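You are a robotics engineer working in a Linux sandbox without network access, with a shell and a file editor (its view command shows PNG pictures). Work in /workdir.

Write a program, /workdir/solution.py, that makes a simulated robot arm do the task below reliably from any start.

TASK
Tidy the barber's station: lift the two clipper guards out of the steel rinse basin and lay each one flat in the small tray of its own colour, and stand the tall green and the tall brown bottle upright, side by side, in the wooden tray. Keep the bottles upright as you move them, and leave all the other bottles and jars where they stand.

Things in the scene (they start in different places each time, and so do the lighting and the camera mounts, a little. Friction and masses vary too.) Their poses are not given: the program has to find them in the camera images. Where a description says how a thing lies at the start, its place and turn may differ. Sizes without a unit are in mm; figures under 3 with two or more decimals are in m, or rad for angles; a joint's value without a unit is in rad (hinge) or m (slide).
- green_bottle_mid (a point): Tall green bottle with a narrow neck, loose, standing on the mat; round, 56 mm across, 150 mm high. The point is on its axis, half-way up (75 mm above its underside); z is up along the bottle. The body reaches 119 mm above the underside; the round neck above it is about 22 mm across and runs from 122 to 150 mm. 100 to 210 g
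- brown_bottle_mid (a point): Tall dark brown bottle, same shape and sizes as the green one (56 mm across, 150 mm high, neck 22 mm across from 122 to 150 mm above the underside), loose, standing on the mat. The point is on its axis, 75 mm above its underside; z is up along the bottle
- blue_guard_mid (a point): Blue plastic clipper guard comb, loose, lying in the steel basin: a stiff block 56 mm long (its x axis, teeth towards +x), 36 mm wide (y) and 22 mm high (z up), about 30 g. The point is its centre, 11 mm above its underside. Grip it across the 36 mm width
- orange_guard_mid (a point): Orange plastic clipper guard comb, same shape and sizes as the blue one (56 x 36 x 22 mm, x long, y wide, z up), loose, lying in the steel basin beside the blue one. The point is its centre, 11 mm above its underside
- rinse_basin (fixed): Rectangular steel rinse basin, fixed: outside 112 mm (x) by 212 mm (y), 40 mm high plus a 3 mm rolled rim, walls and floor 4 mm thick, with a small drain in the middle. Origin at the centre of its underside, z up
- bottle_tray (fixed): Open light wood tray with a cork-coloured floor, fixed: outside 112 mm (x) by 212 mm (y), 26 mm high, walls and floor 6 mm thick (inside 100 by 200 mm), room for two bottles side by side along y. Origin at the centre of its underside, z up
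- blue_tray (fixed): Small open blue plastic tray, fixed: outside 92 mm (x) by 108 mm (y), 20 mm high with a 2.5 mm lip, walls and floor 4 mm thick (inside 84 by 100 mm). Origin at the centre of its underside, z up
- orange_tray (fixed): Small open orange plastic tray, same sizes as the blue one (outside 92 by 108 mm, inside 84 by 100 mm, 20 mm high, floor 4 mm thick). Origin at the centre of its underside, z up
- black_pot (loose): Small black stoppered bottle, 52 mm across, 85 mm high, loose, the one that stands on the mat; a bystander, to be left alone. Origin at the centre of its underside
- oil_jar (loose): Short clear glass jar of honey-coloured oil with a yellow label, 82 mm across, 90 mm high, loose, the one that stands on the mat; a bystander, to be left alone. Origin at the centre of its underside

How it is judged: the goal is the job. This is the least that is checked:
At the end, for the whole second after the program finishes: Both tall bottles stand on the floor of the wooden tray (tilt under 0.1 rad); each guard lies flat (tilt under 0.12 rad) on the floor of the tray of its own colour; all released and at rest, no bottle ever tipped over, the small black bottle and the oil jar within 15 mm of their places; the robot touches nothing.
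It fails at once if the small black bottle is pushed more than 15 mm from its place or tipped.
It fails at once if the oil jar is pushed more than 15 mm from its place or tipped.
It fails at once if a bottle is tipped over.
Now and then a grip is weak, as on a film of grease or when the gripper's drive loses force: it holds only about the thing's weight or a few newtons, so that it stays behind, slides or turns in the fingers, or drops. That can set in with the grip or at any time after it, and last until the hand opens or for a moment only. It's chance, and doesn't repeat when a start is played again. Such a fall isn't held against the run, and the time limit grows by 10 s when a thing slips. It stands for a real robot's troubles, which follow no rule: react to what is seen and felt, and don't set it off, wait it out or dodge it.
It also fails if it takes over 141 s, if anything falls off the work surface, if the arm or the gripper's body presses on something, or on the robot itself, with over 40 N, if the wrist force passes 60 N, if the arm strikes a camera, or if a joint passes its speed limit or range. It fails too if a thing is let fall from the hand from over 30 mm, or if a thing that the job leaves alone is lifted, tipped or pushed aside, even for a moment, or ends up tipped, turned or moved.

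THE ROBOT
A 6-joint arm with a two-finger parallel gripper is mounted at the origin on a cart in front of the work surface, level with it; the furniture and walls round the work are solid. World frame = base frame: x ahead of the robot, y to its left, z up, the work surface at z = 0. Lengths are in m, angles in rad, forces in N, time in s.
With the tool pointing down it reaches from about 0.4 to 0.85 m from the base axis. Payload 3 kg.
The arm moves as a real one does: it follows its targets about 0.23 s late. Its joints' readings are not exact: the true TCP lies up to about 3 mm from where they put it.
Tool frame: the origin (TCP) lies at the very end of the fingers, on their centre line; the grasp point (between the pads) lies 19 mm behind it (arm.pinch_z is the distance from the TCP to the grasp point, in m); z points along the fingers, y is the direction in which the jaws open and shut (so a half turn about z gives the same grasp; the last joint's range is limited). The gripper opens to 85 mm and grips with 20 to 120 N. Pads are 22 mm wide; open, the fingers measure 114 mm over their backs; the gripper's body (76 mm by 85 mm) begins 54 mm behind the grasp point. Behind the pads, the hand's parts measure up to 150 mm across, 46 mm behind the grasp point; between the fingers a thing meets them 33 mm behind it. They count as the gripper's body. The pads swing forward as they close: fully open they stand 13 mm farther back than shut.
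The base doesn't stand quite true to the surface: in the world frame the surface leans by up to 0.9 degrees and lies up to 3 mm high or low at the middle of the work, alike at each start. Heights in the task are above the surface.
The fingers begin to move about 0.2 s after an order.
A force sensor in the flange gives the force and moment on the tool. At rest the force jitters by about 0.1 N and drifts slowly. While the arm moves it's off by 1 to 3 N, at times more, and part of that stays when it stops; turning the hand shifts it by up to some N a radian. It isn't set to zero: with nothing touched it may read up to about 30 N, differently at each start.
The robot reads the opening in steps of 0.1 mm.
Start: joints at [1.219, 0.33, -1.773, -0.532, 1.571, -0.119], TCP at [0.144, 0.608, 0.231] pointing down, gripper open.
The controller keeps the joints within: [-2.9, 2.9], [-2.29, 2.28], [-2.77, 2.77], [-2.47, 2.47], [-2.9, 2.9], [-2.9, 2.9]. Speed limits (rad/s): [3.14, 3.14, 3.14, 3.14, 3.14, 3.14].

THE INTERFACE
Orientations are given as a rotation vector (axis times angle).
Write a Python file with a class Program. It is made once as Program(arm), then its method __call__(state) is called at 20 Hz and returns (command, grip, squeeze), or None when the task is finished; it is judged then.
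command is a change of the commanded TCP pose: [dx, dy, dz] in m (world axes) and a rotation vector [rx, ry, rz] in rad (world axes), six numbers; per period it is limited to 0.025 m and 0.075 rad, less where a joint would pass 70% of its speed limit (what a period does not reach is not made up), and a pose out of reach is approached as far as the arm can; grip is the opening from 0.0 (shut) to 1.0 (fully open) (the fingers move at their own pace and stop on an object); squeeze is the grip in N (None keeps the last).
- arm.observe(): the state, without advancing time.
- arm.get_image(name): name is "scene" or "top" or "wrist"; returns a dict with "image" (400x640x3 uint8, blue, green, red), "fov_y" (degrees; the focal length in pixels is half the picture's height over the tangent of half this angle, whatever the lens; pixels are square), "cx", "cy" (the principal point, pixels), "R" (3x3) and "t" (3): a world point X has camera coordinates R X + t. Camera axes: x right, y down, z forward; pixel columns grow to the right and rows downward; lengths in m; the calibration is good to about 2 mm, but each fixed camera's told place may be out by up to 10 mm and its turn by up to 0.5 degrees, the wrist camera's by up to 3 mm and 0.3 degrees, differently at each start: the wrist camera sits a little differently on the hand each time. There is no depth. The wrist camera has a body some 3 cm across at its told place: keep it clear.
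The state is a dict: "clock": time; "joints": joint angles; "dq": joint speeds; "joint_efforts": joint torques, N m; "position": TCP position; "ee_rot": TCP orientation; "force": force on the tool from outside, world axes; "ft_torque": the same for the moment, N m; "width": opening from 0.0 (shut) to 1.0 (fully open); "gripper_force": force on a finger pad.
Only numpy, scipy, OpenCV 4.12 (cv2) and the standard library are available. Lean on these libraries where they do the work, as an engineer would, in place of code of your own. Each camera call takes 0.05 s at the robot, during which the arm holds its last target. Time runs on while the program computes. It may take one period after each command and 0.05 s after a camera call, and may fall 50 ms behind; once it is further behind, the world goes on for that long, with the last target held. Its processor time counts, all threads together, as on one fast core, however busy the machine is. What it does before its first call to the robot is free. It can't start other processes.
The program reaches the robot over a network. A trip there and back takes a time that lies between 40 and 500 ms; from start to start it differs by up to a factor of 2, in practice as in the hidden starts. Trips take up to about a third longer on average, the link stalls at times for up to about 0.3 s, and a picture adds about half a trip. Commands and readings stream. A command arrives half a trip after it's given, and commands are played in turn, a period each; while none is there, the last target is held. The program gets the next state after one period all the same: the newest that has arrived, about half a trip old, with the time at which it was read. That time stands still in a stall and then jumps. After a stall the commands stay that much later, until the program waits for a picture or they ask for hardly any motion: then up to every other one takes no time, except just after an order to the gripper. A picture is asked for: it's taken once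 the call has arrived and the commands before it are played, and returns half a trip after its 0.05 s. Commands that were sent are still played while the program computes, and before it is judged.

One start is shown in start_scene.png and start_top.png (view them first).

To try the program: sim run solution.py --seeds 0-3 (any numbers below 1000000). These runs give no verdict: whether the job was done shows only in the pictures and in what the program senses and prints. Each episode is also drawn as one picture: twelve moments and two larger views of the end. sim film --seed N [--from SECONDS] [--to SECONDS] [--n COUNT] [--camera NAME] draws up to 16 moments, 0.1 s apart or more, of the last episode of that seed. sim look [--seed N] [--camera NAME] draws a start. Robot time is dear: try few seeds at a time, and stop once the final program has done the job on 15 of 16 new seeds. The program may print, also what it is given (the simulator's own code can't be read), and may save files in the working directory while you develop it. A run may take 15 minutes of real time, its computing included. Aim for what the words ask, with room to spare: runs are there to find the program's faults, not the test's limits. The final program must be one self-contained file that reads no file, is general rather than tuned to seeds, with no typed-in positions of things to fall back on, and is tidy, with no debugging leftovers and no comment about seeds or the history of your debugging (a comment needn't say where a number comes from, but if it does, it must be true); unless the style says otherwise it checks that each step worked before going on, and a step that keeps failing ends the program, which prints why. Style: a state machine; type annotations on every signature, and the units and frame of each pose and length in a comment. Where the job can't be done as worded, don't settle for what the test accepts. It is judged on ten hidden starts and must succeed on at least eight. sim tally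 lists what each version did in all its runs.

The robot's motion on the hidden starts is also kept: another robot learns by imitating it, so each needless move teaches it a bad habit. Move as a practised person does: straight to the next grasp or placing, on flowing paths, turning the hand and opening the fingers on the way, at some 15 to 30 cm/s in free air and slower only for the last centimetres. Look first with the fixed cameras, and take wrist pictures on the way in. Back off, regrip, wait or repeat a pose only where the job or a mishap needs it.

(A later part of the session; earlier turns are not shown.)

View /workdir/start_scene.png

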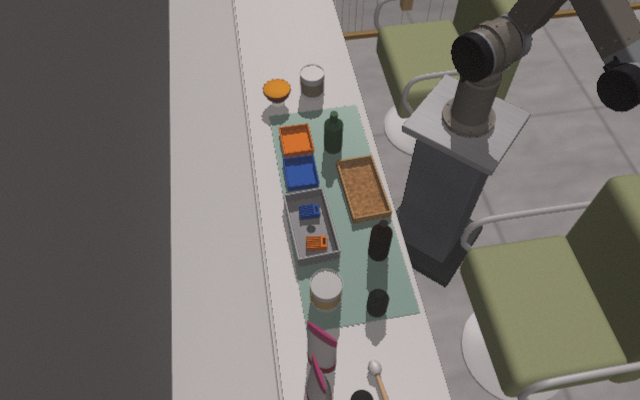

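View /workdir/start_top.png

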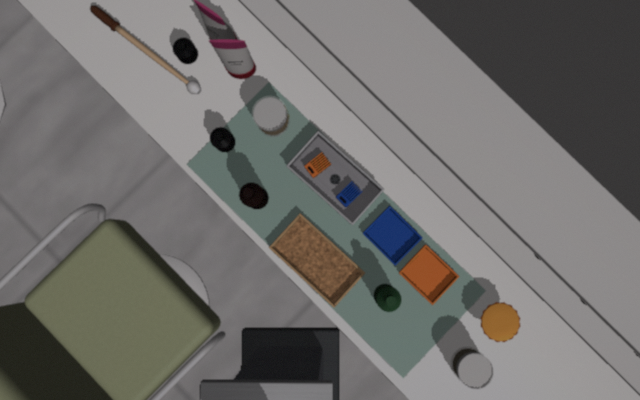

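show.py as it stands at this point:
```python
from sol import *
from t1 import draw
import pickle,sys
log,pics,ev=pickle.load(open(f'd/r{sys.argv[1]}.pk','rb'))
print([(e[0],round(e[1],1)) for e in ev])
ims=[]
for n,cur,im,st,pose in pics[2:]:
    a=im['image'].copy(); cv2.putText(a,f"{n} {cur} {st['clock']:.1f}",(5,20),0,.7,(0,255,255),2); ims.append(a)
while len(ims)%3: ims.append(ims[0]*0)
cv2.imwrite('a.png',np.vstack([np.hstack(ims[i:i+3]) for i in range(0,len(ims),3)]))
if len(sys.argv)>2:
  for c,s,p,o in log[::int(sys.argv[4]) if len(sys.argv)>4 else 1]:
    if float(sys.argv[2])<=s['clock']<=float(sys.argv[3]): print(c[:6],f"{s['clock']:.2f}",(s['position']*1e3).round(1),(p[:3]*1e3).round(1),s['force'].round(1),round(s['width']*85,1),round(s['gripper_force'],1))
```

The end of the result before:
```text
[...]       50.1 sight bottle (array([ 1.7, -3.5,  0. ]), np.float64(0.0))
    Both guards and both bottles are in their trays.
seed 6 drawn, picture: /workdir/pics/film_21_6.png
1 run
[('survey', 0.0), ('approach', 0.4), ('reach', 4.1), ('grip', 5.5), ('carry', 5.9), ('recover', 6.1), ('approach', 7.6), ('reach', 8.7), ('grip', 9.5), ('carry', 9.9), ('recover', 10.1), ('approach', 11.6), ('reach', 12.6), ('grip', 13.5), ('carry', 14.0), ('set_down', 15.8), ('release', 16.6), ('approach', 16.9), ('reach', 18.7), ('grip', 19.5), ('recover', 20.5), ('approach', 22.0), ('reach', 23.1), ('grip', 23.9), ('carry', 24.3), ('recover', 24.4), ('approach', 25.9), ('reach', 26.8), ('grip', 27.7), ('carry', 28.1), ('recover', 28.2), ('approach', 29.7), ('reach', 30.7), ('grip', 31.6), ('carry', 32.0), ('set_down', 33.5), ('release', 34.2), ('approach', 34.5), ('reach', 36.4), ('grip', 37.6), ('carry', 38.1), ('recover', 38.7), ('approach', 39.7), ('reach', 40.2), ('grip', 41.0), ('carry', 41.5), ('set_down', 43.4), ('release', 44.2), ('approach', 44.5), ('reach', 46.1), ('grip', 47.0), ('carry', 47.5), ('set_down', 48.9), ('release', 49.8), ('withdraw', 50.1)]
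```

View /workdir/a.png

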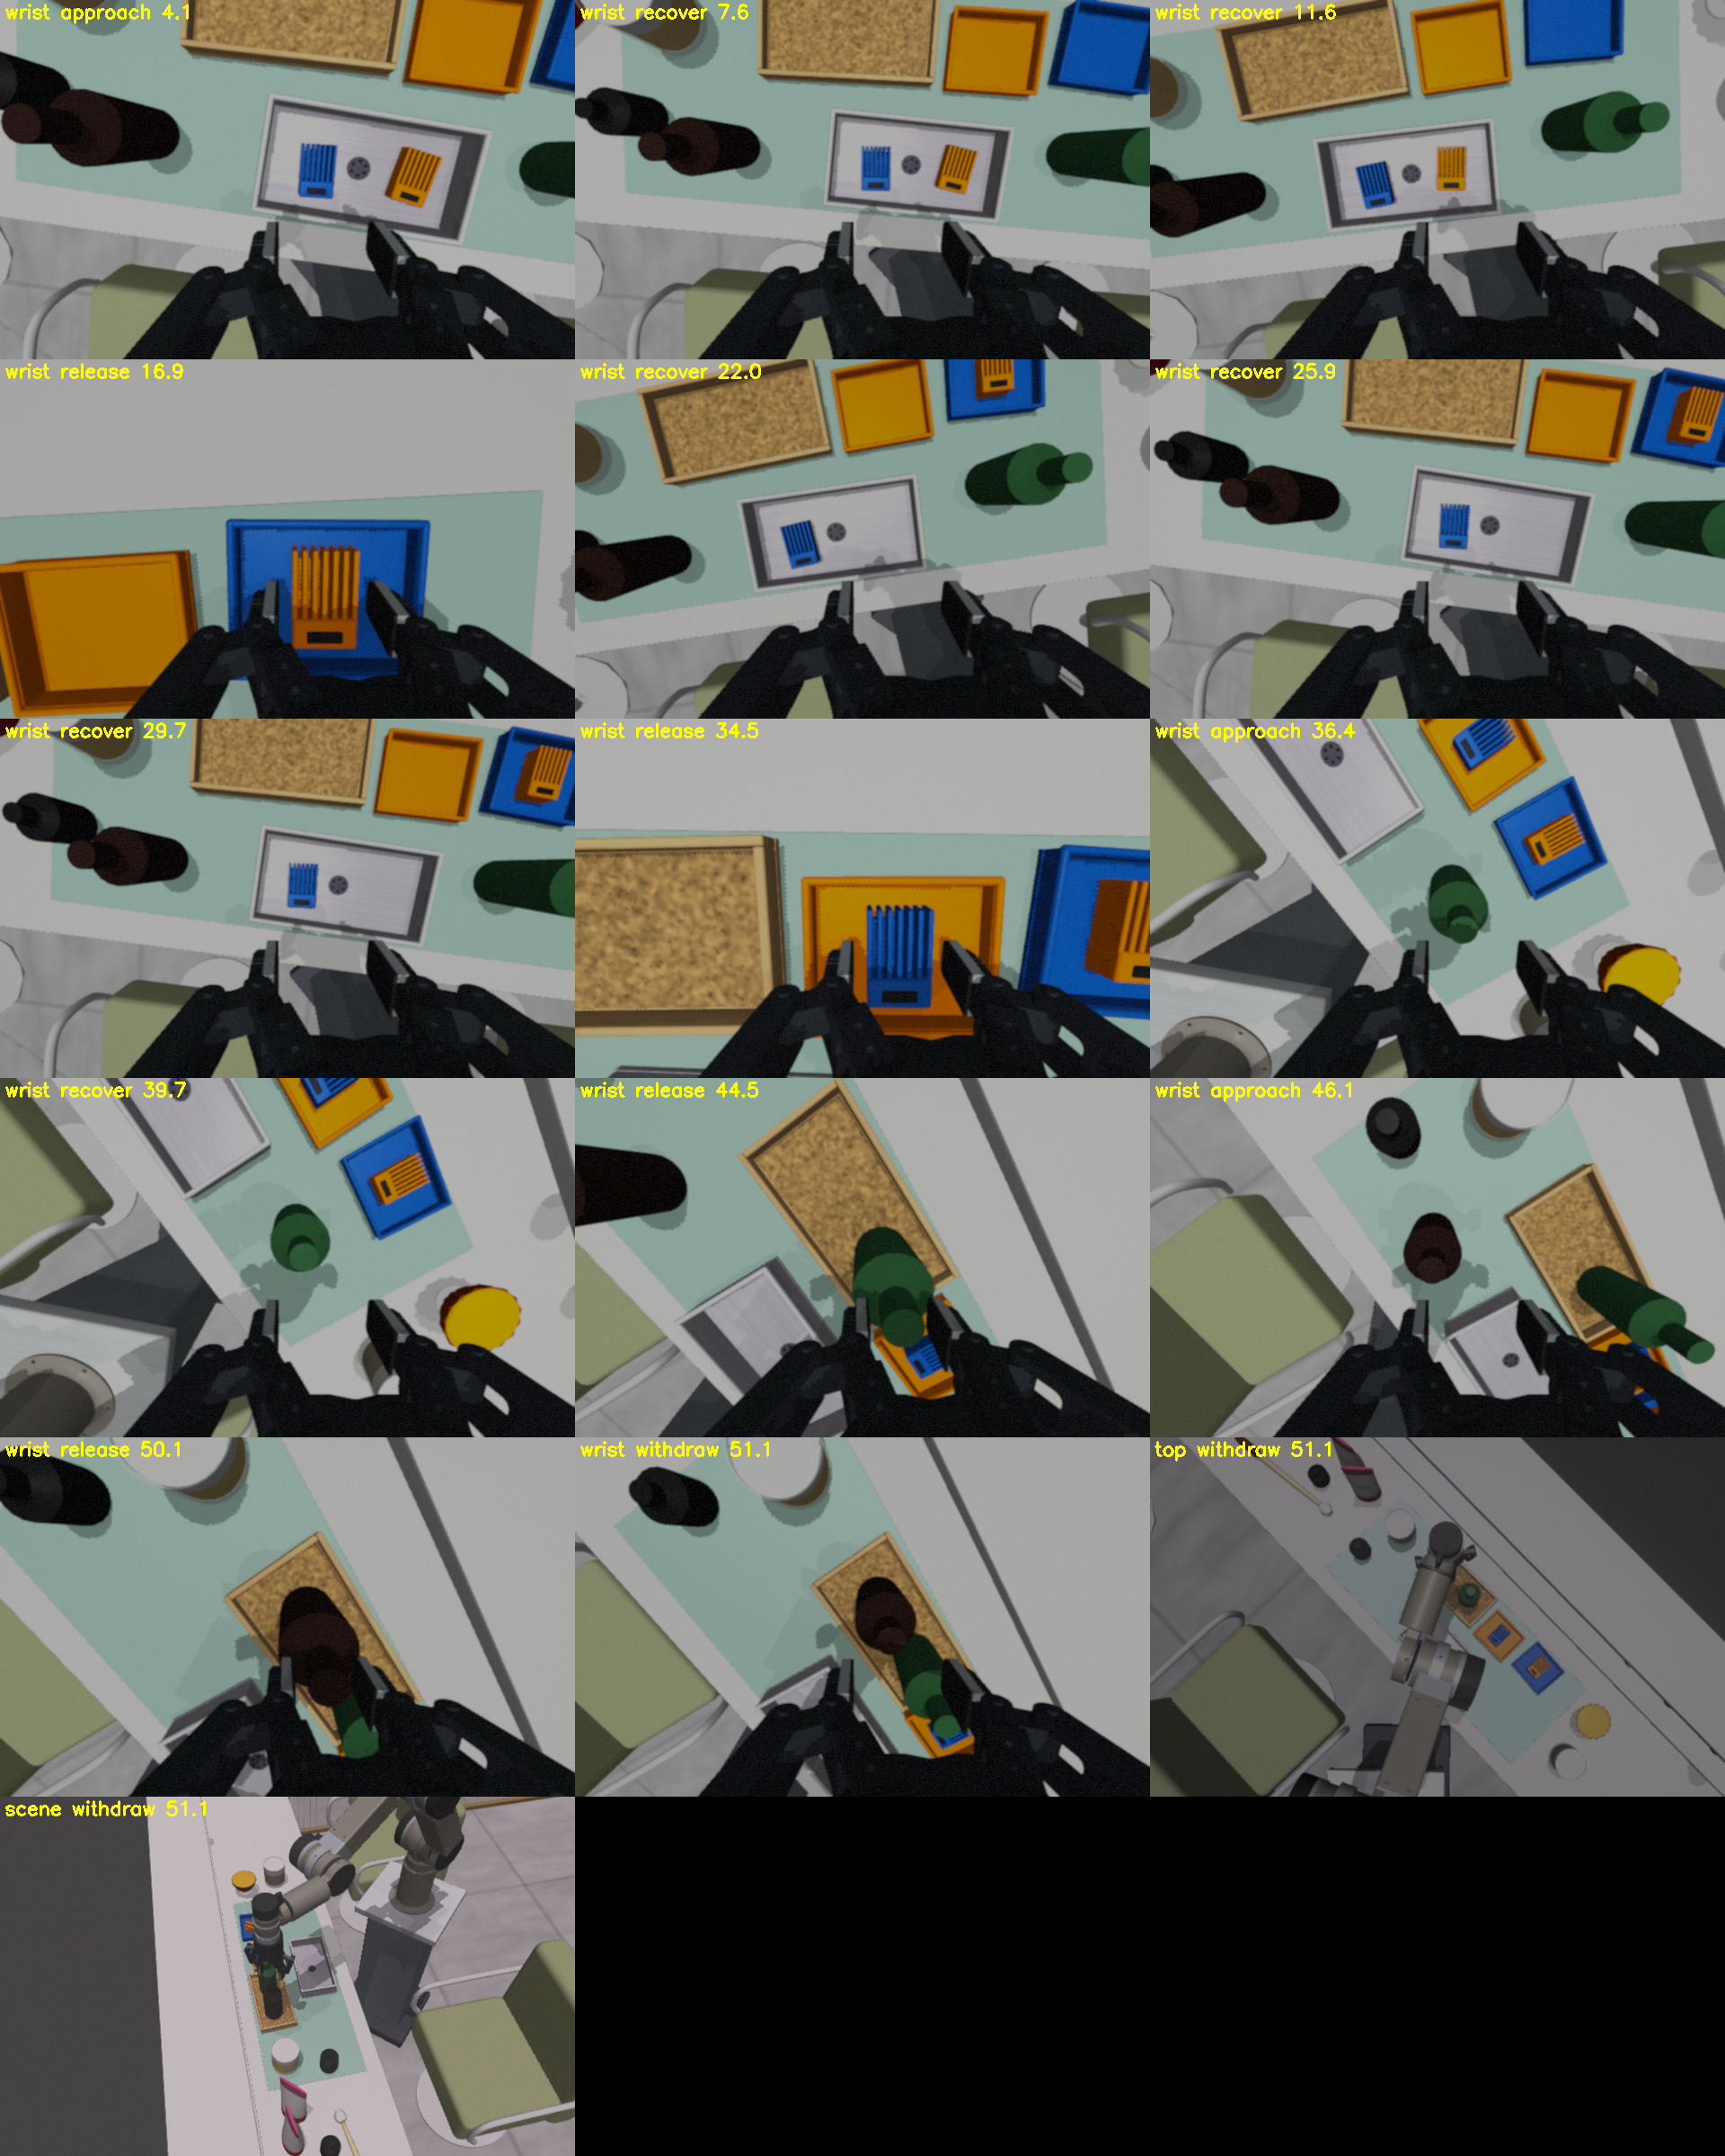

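```bash
cd /workdir; python3 show.py 1 5.3 6.5 | tail -n +2; echo; python3 show.py 1 37.2 39.2 | tail -n +2; echo;  python3 show.py 1 40.9 44.9 2| tail -n +2; sim tally
```

```text
reach 5.33 [ 506.9 -102.8   32.5] [ 508.3 -104.6   14.3] [-3.3  5.2  1.6] 51.0 0.0
reach 5.38 [ 507.  -102.8   28.9] [ 508.3 -104.6   14.3] [-3.3  5.4  2. ] 51.0 0.0
reach 5.42 [ 507.3 -103.    25.6] [ 508.3 -104.6   14.3] [-2.7  5.2  2.3] 51.0 0.0
reach 5.47 [ 507.6 -103.1   23.2] [ 508.3 -104.6   14.3] [-3.   5.1  2.3] 51.0 0.0
grip 5.53 [ 507.8 -103.5   20.4] [ 508.3 -104.6   14.3] [-3.4  5.3  2.5] 51.0 0.0
grip 5.58 [ 507.9 -103.6   18.7] [ 508.3 -104.6   14.3] [-3.   4.2  2.6] 51.0 0.0
grip 5.62 [ 508.  -103.7   17.4] [ 508.3 -104.6   14.3] [-2.7  5.2  2.2] 51.0 0.0
grip 5.68 [ 508.1 -103.8   16.5] [ 508.3 -104.6   14.3] [-2.8  5.1  2.3] 51.0 0.0
grip 5.72 [ 508.2 -103.9   16. ] [ 508.3 -104.6   14.3] [-3.   5.8  2.4] 51.0 0.0
grip 5.78 [ 508.2 -103.9   15.7] [ 508.3 -104.6   14.3] [-3.7  5.5  2.3] 51.0 0.0
grip 5.83 [ 508.3 -104.    15.4] [ 508.3 -104.6   14.3] [-3.7  5.2  2.1] 45.1 0.0
grip 5.88 [ 508.3 -104.    15.2] [ 508.3 -104.6   14.3] [-3.   5.3  2.1] 39.0 0.0
carry 5.92 [ 508.6 -104.1   15.4] [ 508.3 -104.6   15.5] [-3.5  5.   2.1] 35.3 22.0
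carry 5.97 [ 508.6 -104.1   15.4] [ 508.3 -104.6   17.8] [-3.3  5.5  1.6] 35.3 22.0
carry 6.03 [ 508.6 -104.1   15.4] [ 508.3 -104.6   22. ] [-3.3  5.3  2. ] 35.3 22.0
recove 6.08 [ 508.6 -104.1   15.3] [ 508.6 -104.1   15.3] [-2.9  6.1 10.9] 35.3 23.1
recove 6.12 [ 508.5 -104.1   15.3] [ 508.6 -104.1   16.5] [-3.   6.1 10.8] 35.3 23.1
recove 6.18 [ 508.6 -104.1   15.3] [ 508.6 -104.1   18.6] [-2.9  6.1 10.8] 35.3 23.1
recove 6.22 [ 508.7 -104.1   15.7] [ 508.6 -104.1   22.6] [-3.2  5.6  1.8] 35.3 22.0
recove 6.28 [ 508.9 -104.2   16. ] [ 508.6 -104.1   28.2] [-3.3  5.9  1.9] 35.3 22.0
recove 6.33 [ 508.8 -104.1   16. ] [ 508.6 -104.1   35.5] [-3.3  6.   1.2] 35.3 22.0
recove 6.38 [ 508.8 -104.2   16.4] [ 508.6 -104.1   44.4] [-3.6  5.9  0.7] 35.3 22.0
recove 6.42 [ 509.4 -104.4   18.2] [ 508.6 -104.1   54.9] [-3.8  5.6  1.3] 40.0 0.0
recove 6.48 [ 510.7 -104.8   21.9] [ 508.6 -104.1   67. ] [-3.5  5.8  0.3] 48.4 0.0

reach 37.21 [ 360.2 -308.6  163.8] [ 357.7 -305.9  135.8] [-2.1  8.5  1.2] 51.0 0.0
reach 37.26 [ 359.9 -308.3  158.4] [ 357.7 -305.9  133.8] [-2.1  7.6  1.2] 51.0 0.0
reach 37.31 [ 359.7 -308.   153.7] [ 357.7 -305.9  132.7] [-2.6  7.4  1. ] 51.0 0.0
reach 37.36 [ 359.5 -307.9  149.7] [ 357.7 -305.9  132.7] [-1.5  7.1  1.3] 51.0 0.0
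reach 37.41 [ 359.4 -307.7  146.3] [ 357.7 -305.9  132.7] [-2.6  7.1  1.3] 51.0 0.0
reach 37.46 [ 359.3 -307.5  143.3] [ 357.7 -305.9  132.7] [-2.9  7.3  1.8] 51.0 0.0
reach 37.51 [ 359.  -307.2  140.5] [ 357.7 -305.9  132.7] [-2.7  7.4  2.1] 51.0 0.0
grip 37.56 [ 358.5 -307.1  138.3] [ 357.7 -305.9  132.7] [-3.1  8.   1.6] 51.0 0.0
grip 37.61 [ 358.3 -306.9  136.7] [ 357.7 -305.9  132.7] [-2.5  8.3  1.8] 51.0 0.0
grip 37.66 [ 358.1 -306.7  135.6] [ 357.7 -305.9  132.7] [-2.1  7.8  1.5] 51.0 0.0
grip 37.71 [ 358.  -306.5  134.9] [ 357.7 -305.9  132.7] [-2.7  7.3  1.7] 51.0 0.0
grip 37.77 [ 357.9 -306.4  134.3] [ 357.7 -305.9  132.7] [-2.3  7.3  1. ] 51.0 0.0
grip 37.81 [ 357.8 -306.3  134. ] [ 357.7 -305.9  132.7] [-2.1  7.3  1.1] 51.0 0.0
grip 37.86 [ 357.8 -306.3  133.8] [ 357.7 -305.9  132.7] [-1.6  7.7  1.4] 46.4 0.0
grip 37.91 [ 357.7 -306.2  133.7] [ 357.7 -305.9  132.7] [-2.   7.6  1. ] 39.0 0.0
grip 37.96 [ 357.7 -306.2  133.5] [ 357.7 -305.9  132.7] [-1.9  7.8  1.4] 31.6 0.0
grip 38.01 [ 357.7 -306.2  133.5] [ 357.7 -305.9  132.7] [-1.7  7.5  1.5] 24.1 0.0
carry 38.06 [ 357.8 -306.3  133.6] [ 357.7 -305.9  133.9] [-1.2  7.4  1.7] 21.4 22.4
carry 38.12 [ 357.7 -306.2  133.6] [ 357.7 -305.9  136.1] [-2.   7.9  1.9] 21.4 22.6
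carry 38.16 [ 357.6 -306.4  133.6] [ 357.7 -305.9  140.4] [-1.5  8.2  2.1] 21.4 22.6
carry 38.21 [ 357.6 -306.4  133.6] [ 357.7 -305.9  146.4] [-1.6  7.7  0.8] 21.4 22.5
carry 38.26 [ 357.6 -306.4  133.5] [ 357.7 -305.9  154.1] [-1.8  7.6 -0.1] 21.8 11.1
carry 38.31 [ 357.6 -306.4  133.6] [ 358.1 -306.   163.4] [-1.7  7.6  0.2] 21.9 8.0
carry 38.36 [ 357.1 -305.9  133.7] [ 360.9 -306.7  171.8] [-2.3  6.8  0.4] 21.9 7.4
carry 38.42 [ 355.6 -304.1  134.7] [ 365.9 -307.8  177.6] [-2.6  8.3 -0.3] 21.9 6.5
carry 38.46 [ 355.  -303.4  137.3] [ 373.7 -309.6  180.9] [-2.4  8.2 -0.6] 21.9 5.9
carry 38.51 [ 355.2 -303.6  142.5] [ 383.7 -311.9  181.8] [-2.6  8.9 -0.2] 21.9 4.8
carry 38.56 [ 355.8 -304.3  148.7] [ 394.3 -314.3  181.8] [-3.   7.8 -0.6] 21.8 3.8
carry 38.61 [ 357.3 -305.4  155.1] [ 404.9 -316.8  181.8] [-3.   7.9  0.5] 21.3 6.3
carry 38.66 [ 360.4 -306.5  161. ] [ 415.5 -319.1  181.8] [-2.8  8.   1.1] 16.1 0.0
recove 38.72 [ 366.2 -308.2  166.7] [ 415.5 -319.1  182.8] [-1.8  7.8  0.6] 6.7 0.0
recove 38.76 [ 371.7 -309.8  171.2] [ 415.5 -319.1  185. ] [-3.5  8.4  2.3] 0.8 0.0
recove 38.81 [ 379.7 -312.2  175.6] [ 415.4 -319.1  189.1] [-3.   7.9  2.5] 0.0 0.0
recove 38.86 [ 388.  -314.3  178. ] [ 414.5 -319.1  194.6] [-2.1  8.3  2.2] 0.0 0.0
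recove 38.91 [ 395.2 -315.9  179.6] [ 411.4 -318.9  200.8] [-0.5  7.9  0.7] 0.0 0.0
recove 38.97 [ 401.3 -317.2  181.3] [ 405.9 -318.6  204.9] [-3.1  8.3  1.1] 0.0 0.0
recove 39.01 [ 404.5 -317.8  182.9] [ 397.8 -318.2  206.8] [-2.4  7.8  0.4] 4.7 0.0
recove 39.06 [ 407.4 -318.3  185.4] [ 387.8 -317.6  206.8] [-2.2  8.6  1.6] 12.0 0.0
recove 39.11 [ 408.5 -318.4  186.9] [ 376.5 -317.   206.8] [-2.5  8.  -0.1] 19.5 0.0
recove 39.17 [ 408.  -317.8  190.7] [ 366.  -316.4  206.8] [-2.6  7.1  0.4] 28.2 0.0

grip 40.99 [ 356.3 -304.9  136.6] [ 357.4 -303.9  132.6] [-1.7  7.3  2.2] 51.0 0.0
grip 41.09 [ 356.8 -304.4  134.8] [ 357.4 -303.9  132.6] [-2.5  7.6  0.9] 51.0 0.0
grip 41.19 [ 357.1 -304.1  133.9] [ 357.4 -303.9  132.6] [-2.2  7.6  1.1] 51.0 0.0
grip 41.30 [ 357.3 -303.9  133.5] [ 357.4 -303.9  132.6] [-2.3  7.3  1.5] 41.5 0.0
grip 41.39 [ 357.4 -303.8  133.4] [ 357.4 -303.9  132.6] [-2.2  7.2  1.7] 27.8 0.0
carry 41.49 [ 357.4 -303.9  133.4] [ 357.4 -303.9  136.1] [-2.3  6.9  1.5] 21.4 23.7
carry 41.59 [ 357.5 -303.8  133.4] [ 357.4 -303.9  146.3] [-2.6  7.2  1.6] 21.4 23.7
carry 41.69 [ 357.5 -303.8  133.4] [ 357.8 -304.   163.3] [-2.6  7.2  2.1] 21.4 23.7
carry 41.79 [ 356.5 -302.7  133.9] [ 365.6 -305.9  177.5] [-1.6  6.9  0.9] 21.4 23.6
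carry 41.90 [ 355.1 -301.1  140.5] [ 383.2 -310.1  181.8] [-2.2  7.6 -1.4] 21.4 23.6
carry 41.99 [ 357.  -301.9  151.9] [ 404.4 -315.1  181.8] [-3.4  7.5 -1.3] 21.4 23.6
carry 42.09 [ 363.6 -303.7  163.6] [ 425.7 -319.4  181.8] [-4.2  8.6  0.7] 21.4 23.6
carry 42.19 [ 376.7 -307.4  173.6] [ 447.3 -320.5  181.8] [-2.7  7.9 -0.1] 21.4 23.6
carry 42.30 [ 395.5 -312.1  179. ] [ 468.9 -317.8  181.8] [-2.6  8.4  0.5] 21.4 23.6
carry 42.39 [ 413.4 -315.5  180.6] [ 489.6 -311.2  181.8] [-2.6  7.2  0.5] 21.4 23.6
carry 42.49 [ 434.1 -317.4  181.4] [ 508.8 -301.1  181.8] [-3.1  6.9 -0.4] 21.4 23.6
carry 42.60 [ 456.9 -316.1  181.7] [ 526.6 -288.6  181.8] [-2.7  7.7  0.4] 21.4 23.6
carry 42.69 [ 475.8 -311.8  181.7] [ 544.1 -275.7  181.8] [-1.7  7.   0.2] 21.4 23.6
carry 42.80 [ 497.2 -303.1  181.7] [ 561.6 -262.9  181.8] [-2.3  7.  -0. ] 21.4 23.6
carry 42.90 [ 515.8 -292.5  181.6] [ 579.1 -250.   181.8] [-3.4  6.8  0.6] 21.4 23.6
carry 42.99 [ 532.4 -281.7  181.6] [ 596.7 -237.2  181.8] [-2.8  7.4 -0. ] 21.4 23.6
carry 43.10 [ 551.7 -268.3  181.7] [ 613.2 -225.1  179.3] [-3.   7.4  0.7] 21.4 23.6
carry 43.19 [ 567.8 -256.8  181.7] [ 622.4 -218.3  167.9] [-3.1  7.8  0.4] 21.4 23.6
carry 43.30 [ 586.8 -243.1  181.4] [ 624.3 -216.9  156.4] [-2.8  7.4  0.6] 21.4 23.6
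set_do 43.39 [ 601.1 -232.6  178.6] [ 624.3 -216.9  150.8] [-1.3  8.3  0.4] 21.4 23.6
set_do 43.50 [ 611.7 -222.8  168.6] [ 624.3 -216.9  146.4] [-2.4  7.9 -0.3] 21.4 23.6
set_do 43.59 [ 617.8 -219.2  161. ] [ 624.3 -216.9  141.9] [-1.9  8.  -0.4] 21.4 23.6
set_do 43.59 [ 617.8 -219.2  161. ] [ 624.3 -216.9  138.1] [-1.9  8.  -0.4] 21.4 23.6
set_do 43.79 [ 623.3 -217.2  150.2] [ 624.3 -216.9  137.1] [-2.4  8.4  0.5] 21.4 23.6
set_do 43.89 [ 624.5 -217.3  147.8] [ 624.3 -216.9  137.1] [-2.4  8.5  0.2] 21.4 23.6
set_do 44.00 [ 625.7 -217.6  145.9] [ 624.3 -216.9  137.1] [-2.4  7.4  0.3] 21.4 23.6
set_do 44.09 [ 626.6 -217.9  144.1] [ 624.3 -216.9  137.1] [-1.3  7.9  0.8] 21.4 23.6
set_do 44.19 [ 625.9 -217.5  141.1] [ 624.3 -216.9  137.1] [-2.1  7.5  0.4] 21.4 23.6
releas 44.29 [ 625.3 -217.2  139.4] [ 624.3 -216.9  137.1] [-2.2  8.2 -0.7] 21.4 23.6
releas 44.40 [ 625.  -217.   138.6] [ 624.3 -216.9  137.1] [-2.2  8.1 -0.1] 21.4 23.6
releas 44.49 [ 624.8 -216.9  138.2] [ 624.3 -216.9  137.1] [-2.3  7.9  0.4] 21.4 23.6
approa 44.73 [ 624.6 -216.8  138. ] [ 624.3 -216.9  140.4] [-2.3  7.7  1.7] 50.7 0.0
approa 44.83 [ 624.6 -216.8  137.9] [ 624.3 -216.9  150.4] [-2.1  7.6  1.8] 51.0 0.0
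version 1, probe.py: 4 runs, on seeds 0-3; peak wrist force 0 N, highest fall 0 mm, largest shift of a thing to be left alone 0 mm
version 2, probe.py: 12 runs, on seeds 4-15; peak wrist force 0 N, highest fall 0 mm, largest shift of a thing to be left alone 0 mm
version 3, explore.py: 1 runs, on seeds 6; peak wrist force 61 N, highest fall 0 mm, largest shift of a thing to be left alone 0 mm
version 4, explore.py: 1 runs, on seeds 6; peak wrist force 42 N, highest fall 0 mm, largest shift of a thing to be left alone 0 mm
version 5, explore2.py: 1 runs, on seeds 0; peak wrist force 28 N, highest fall 0 mm, largest shift of a thing to be left alone 1 mm
version 6, run.py: 1 runs, on seeds 6; peak wrist force 4 N, highest fall 0 mm, largest shift of a thing to be left alone 0 mm
version 7, run.py: 1 runs, on seeds 6; peak wrist force 9 N, highest fall 0 mm, largest shift of a thing to be left alone 0 mm
The program as it stands hasn't run.
```

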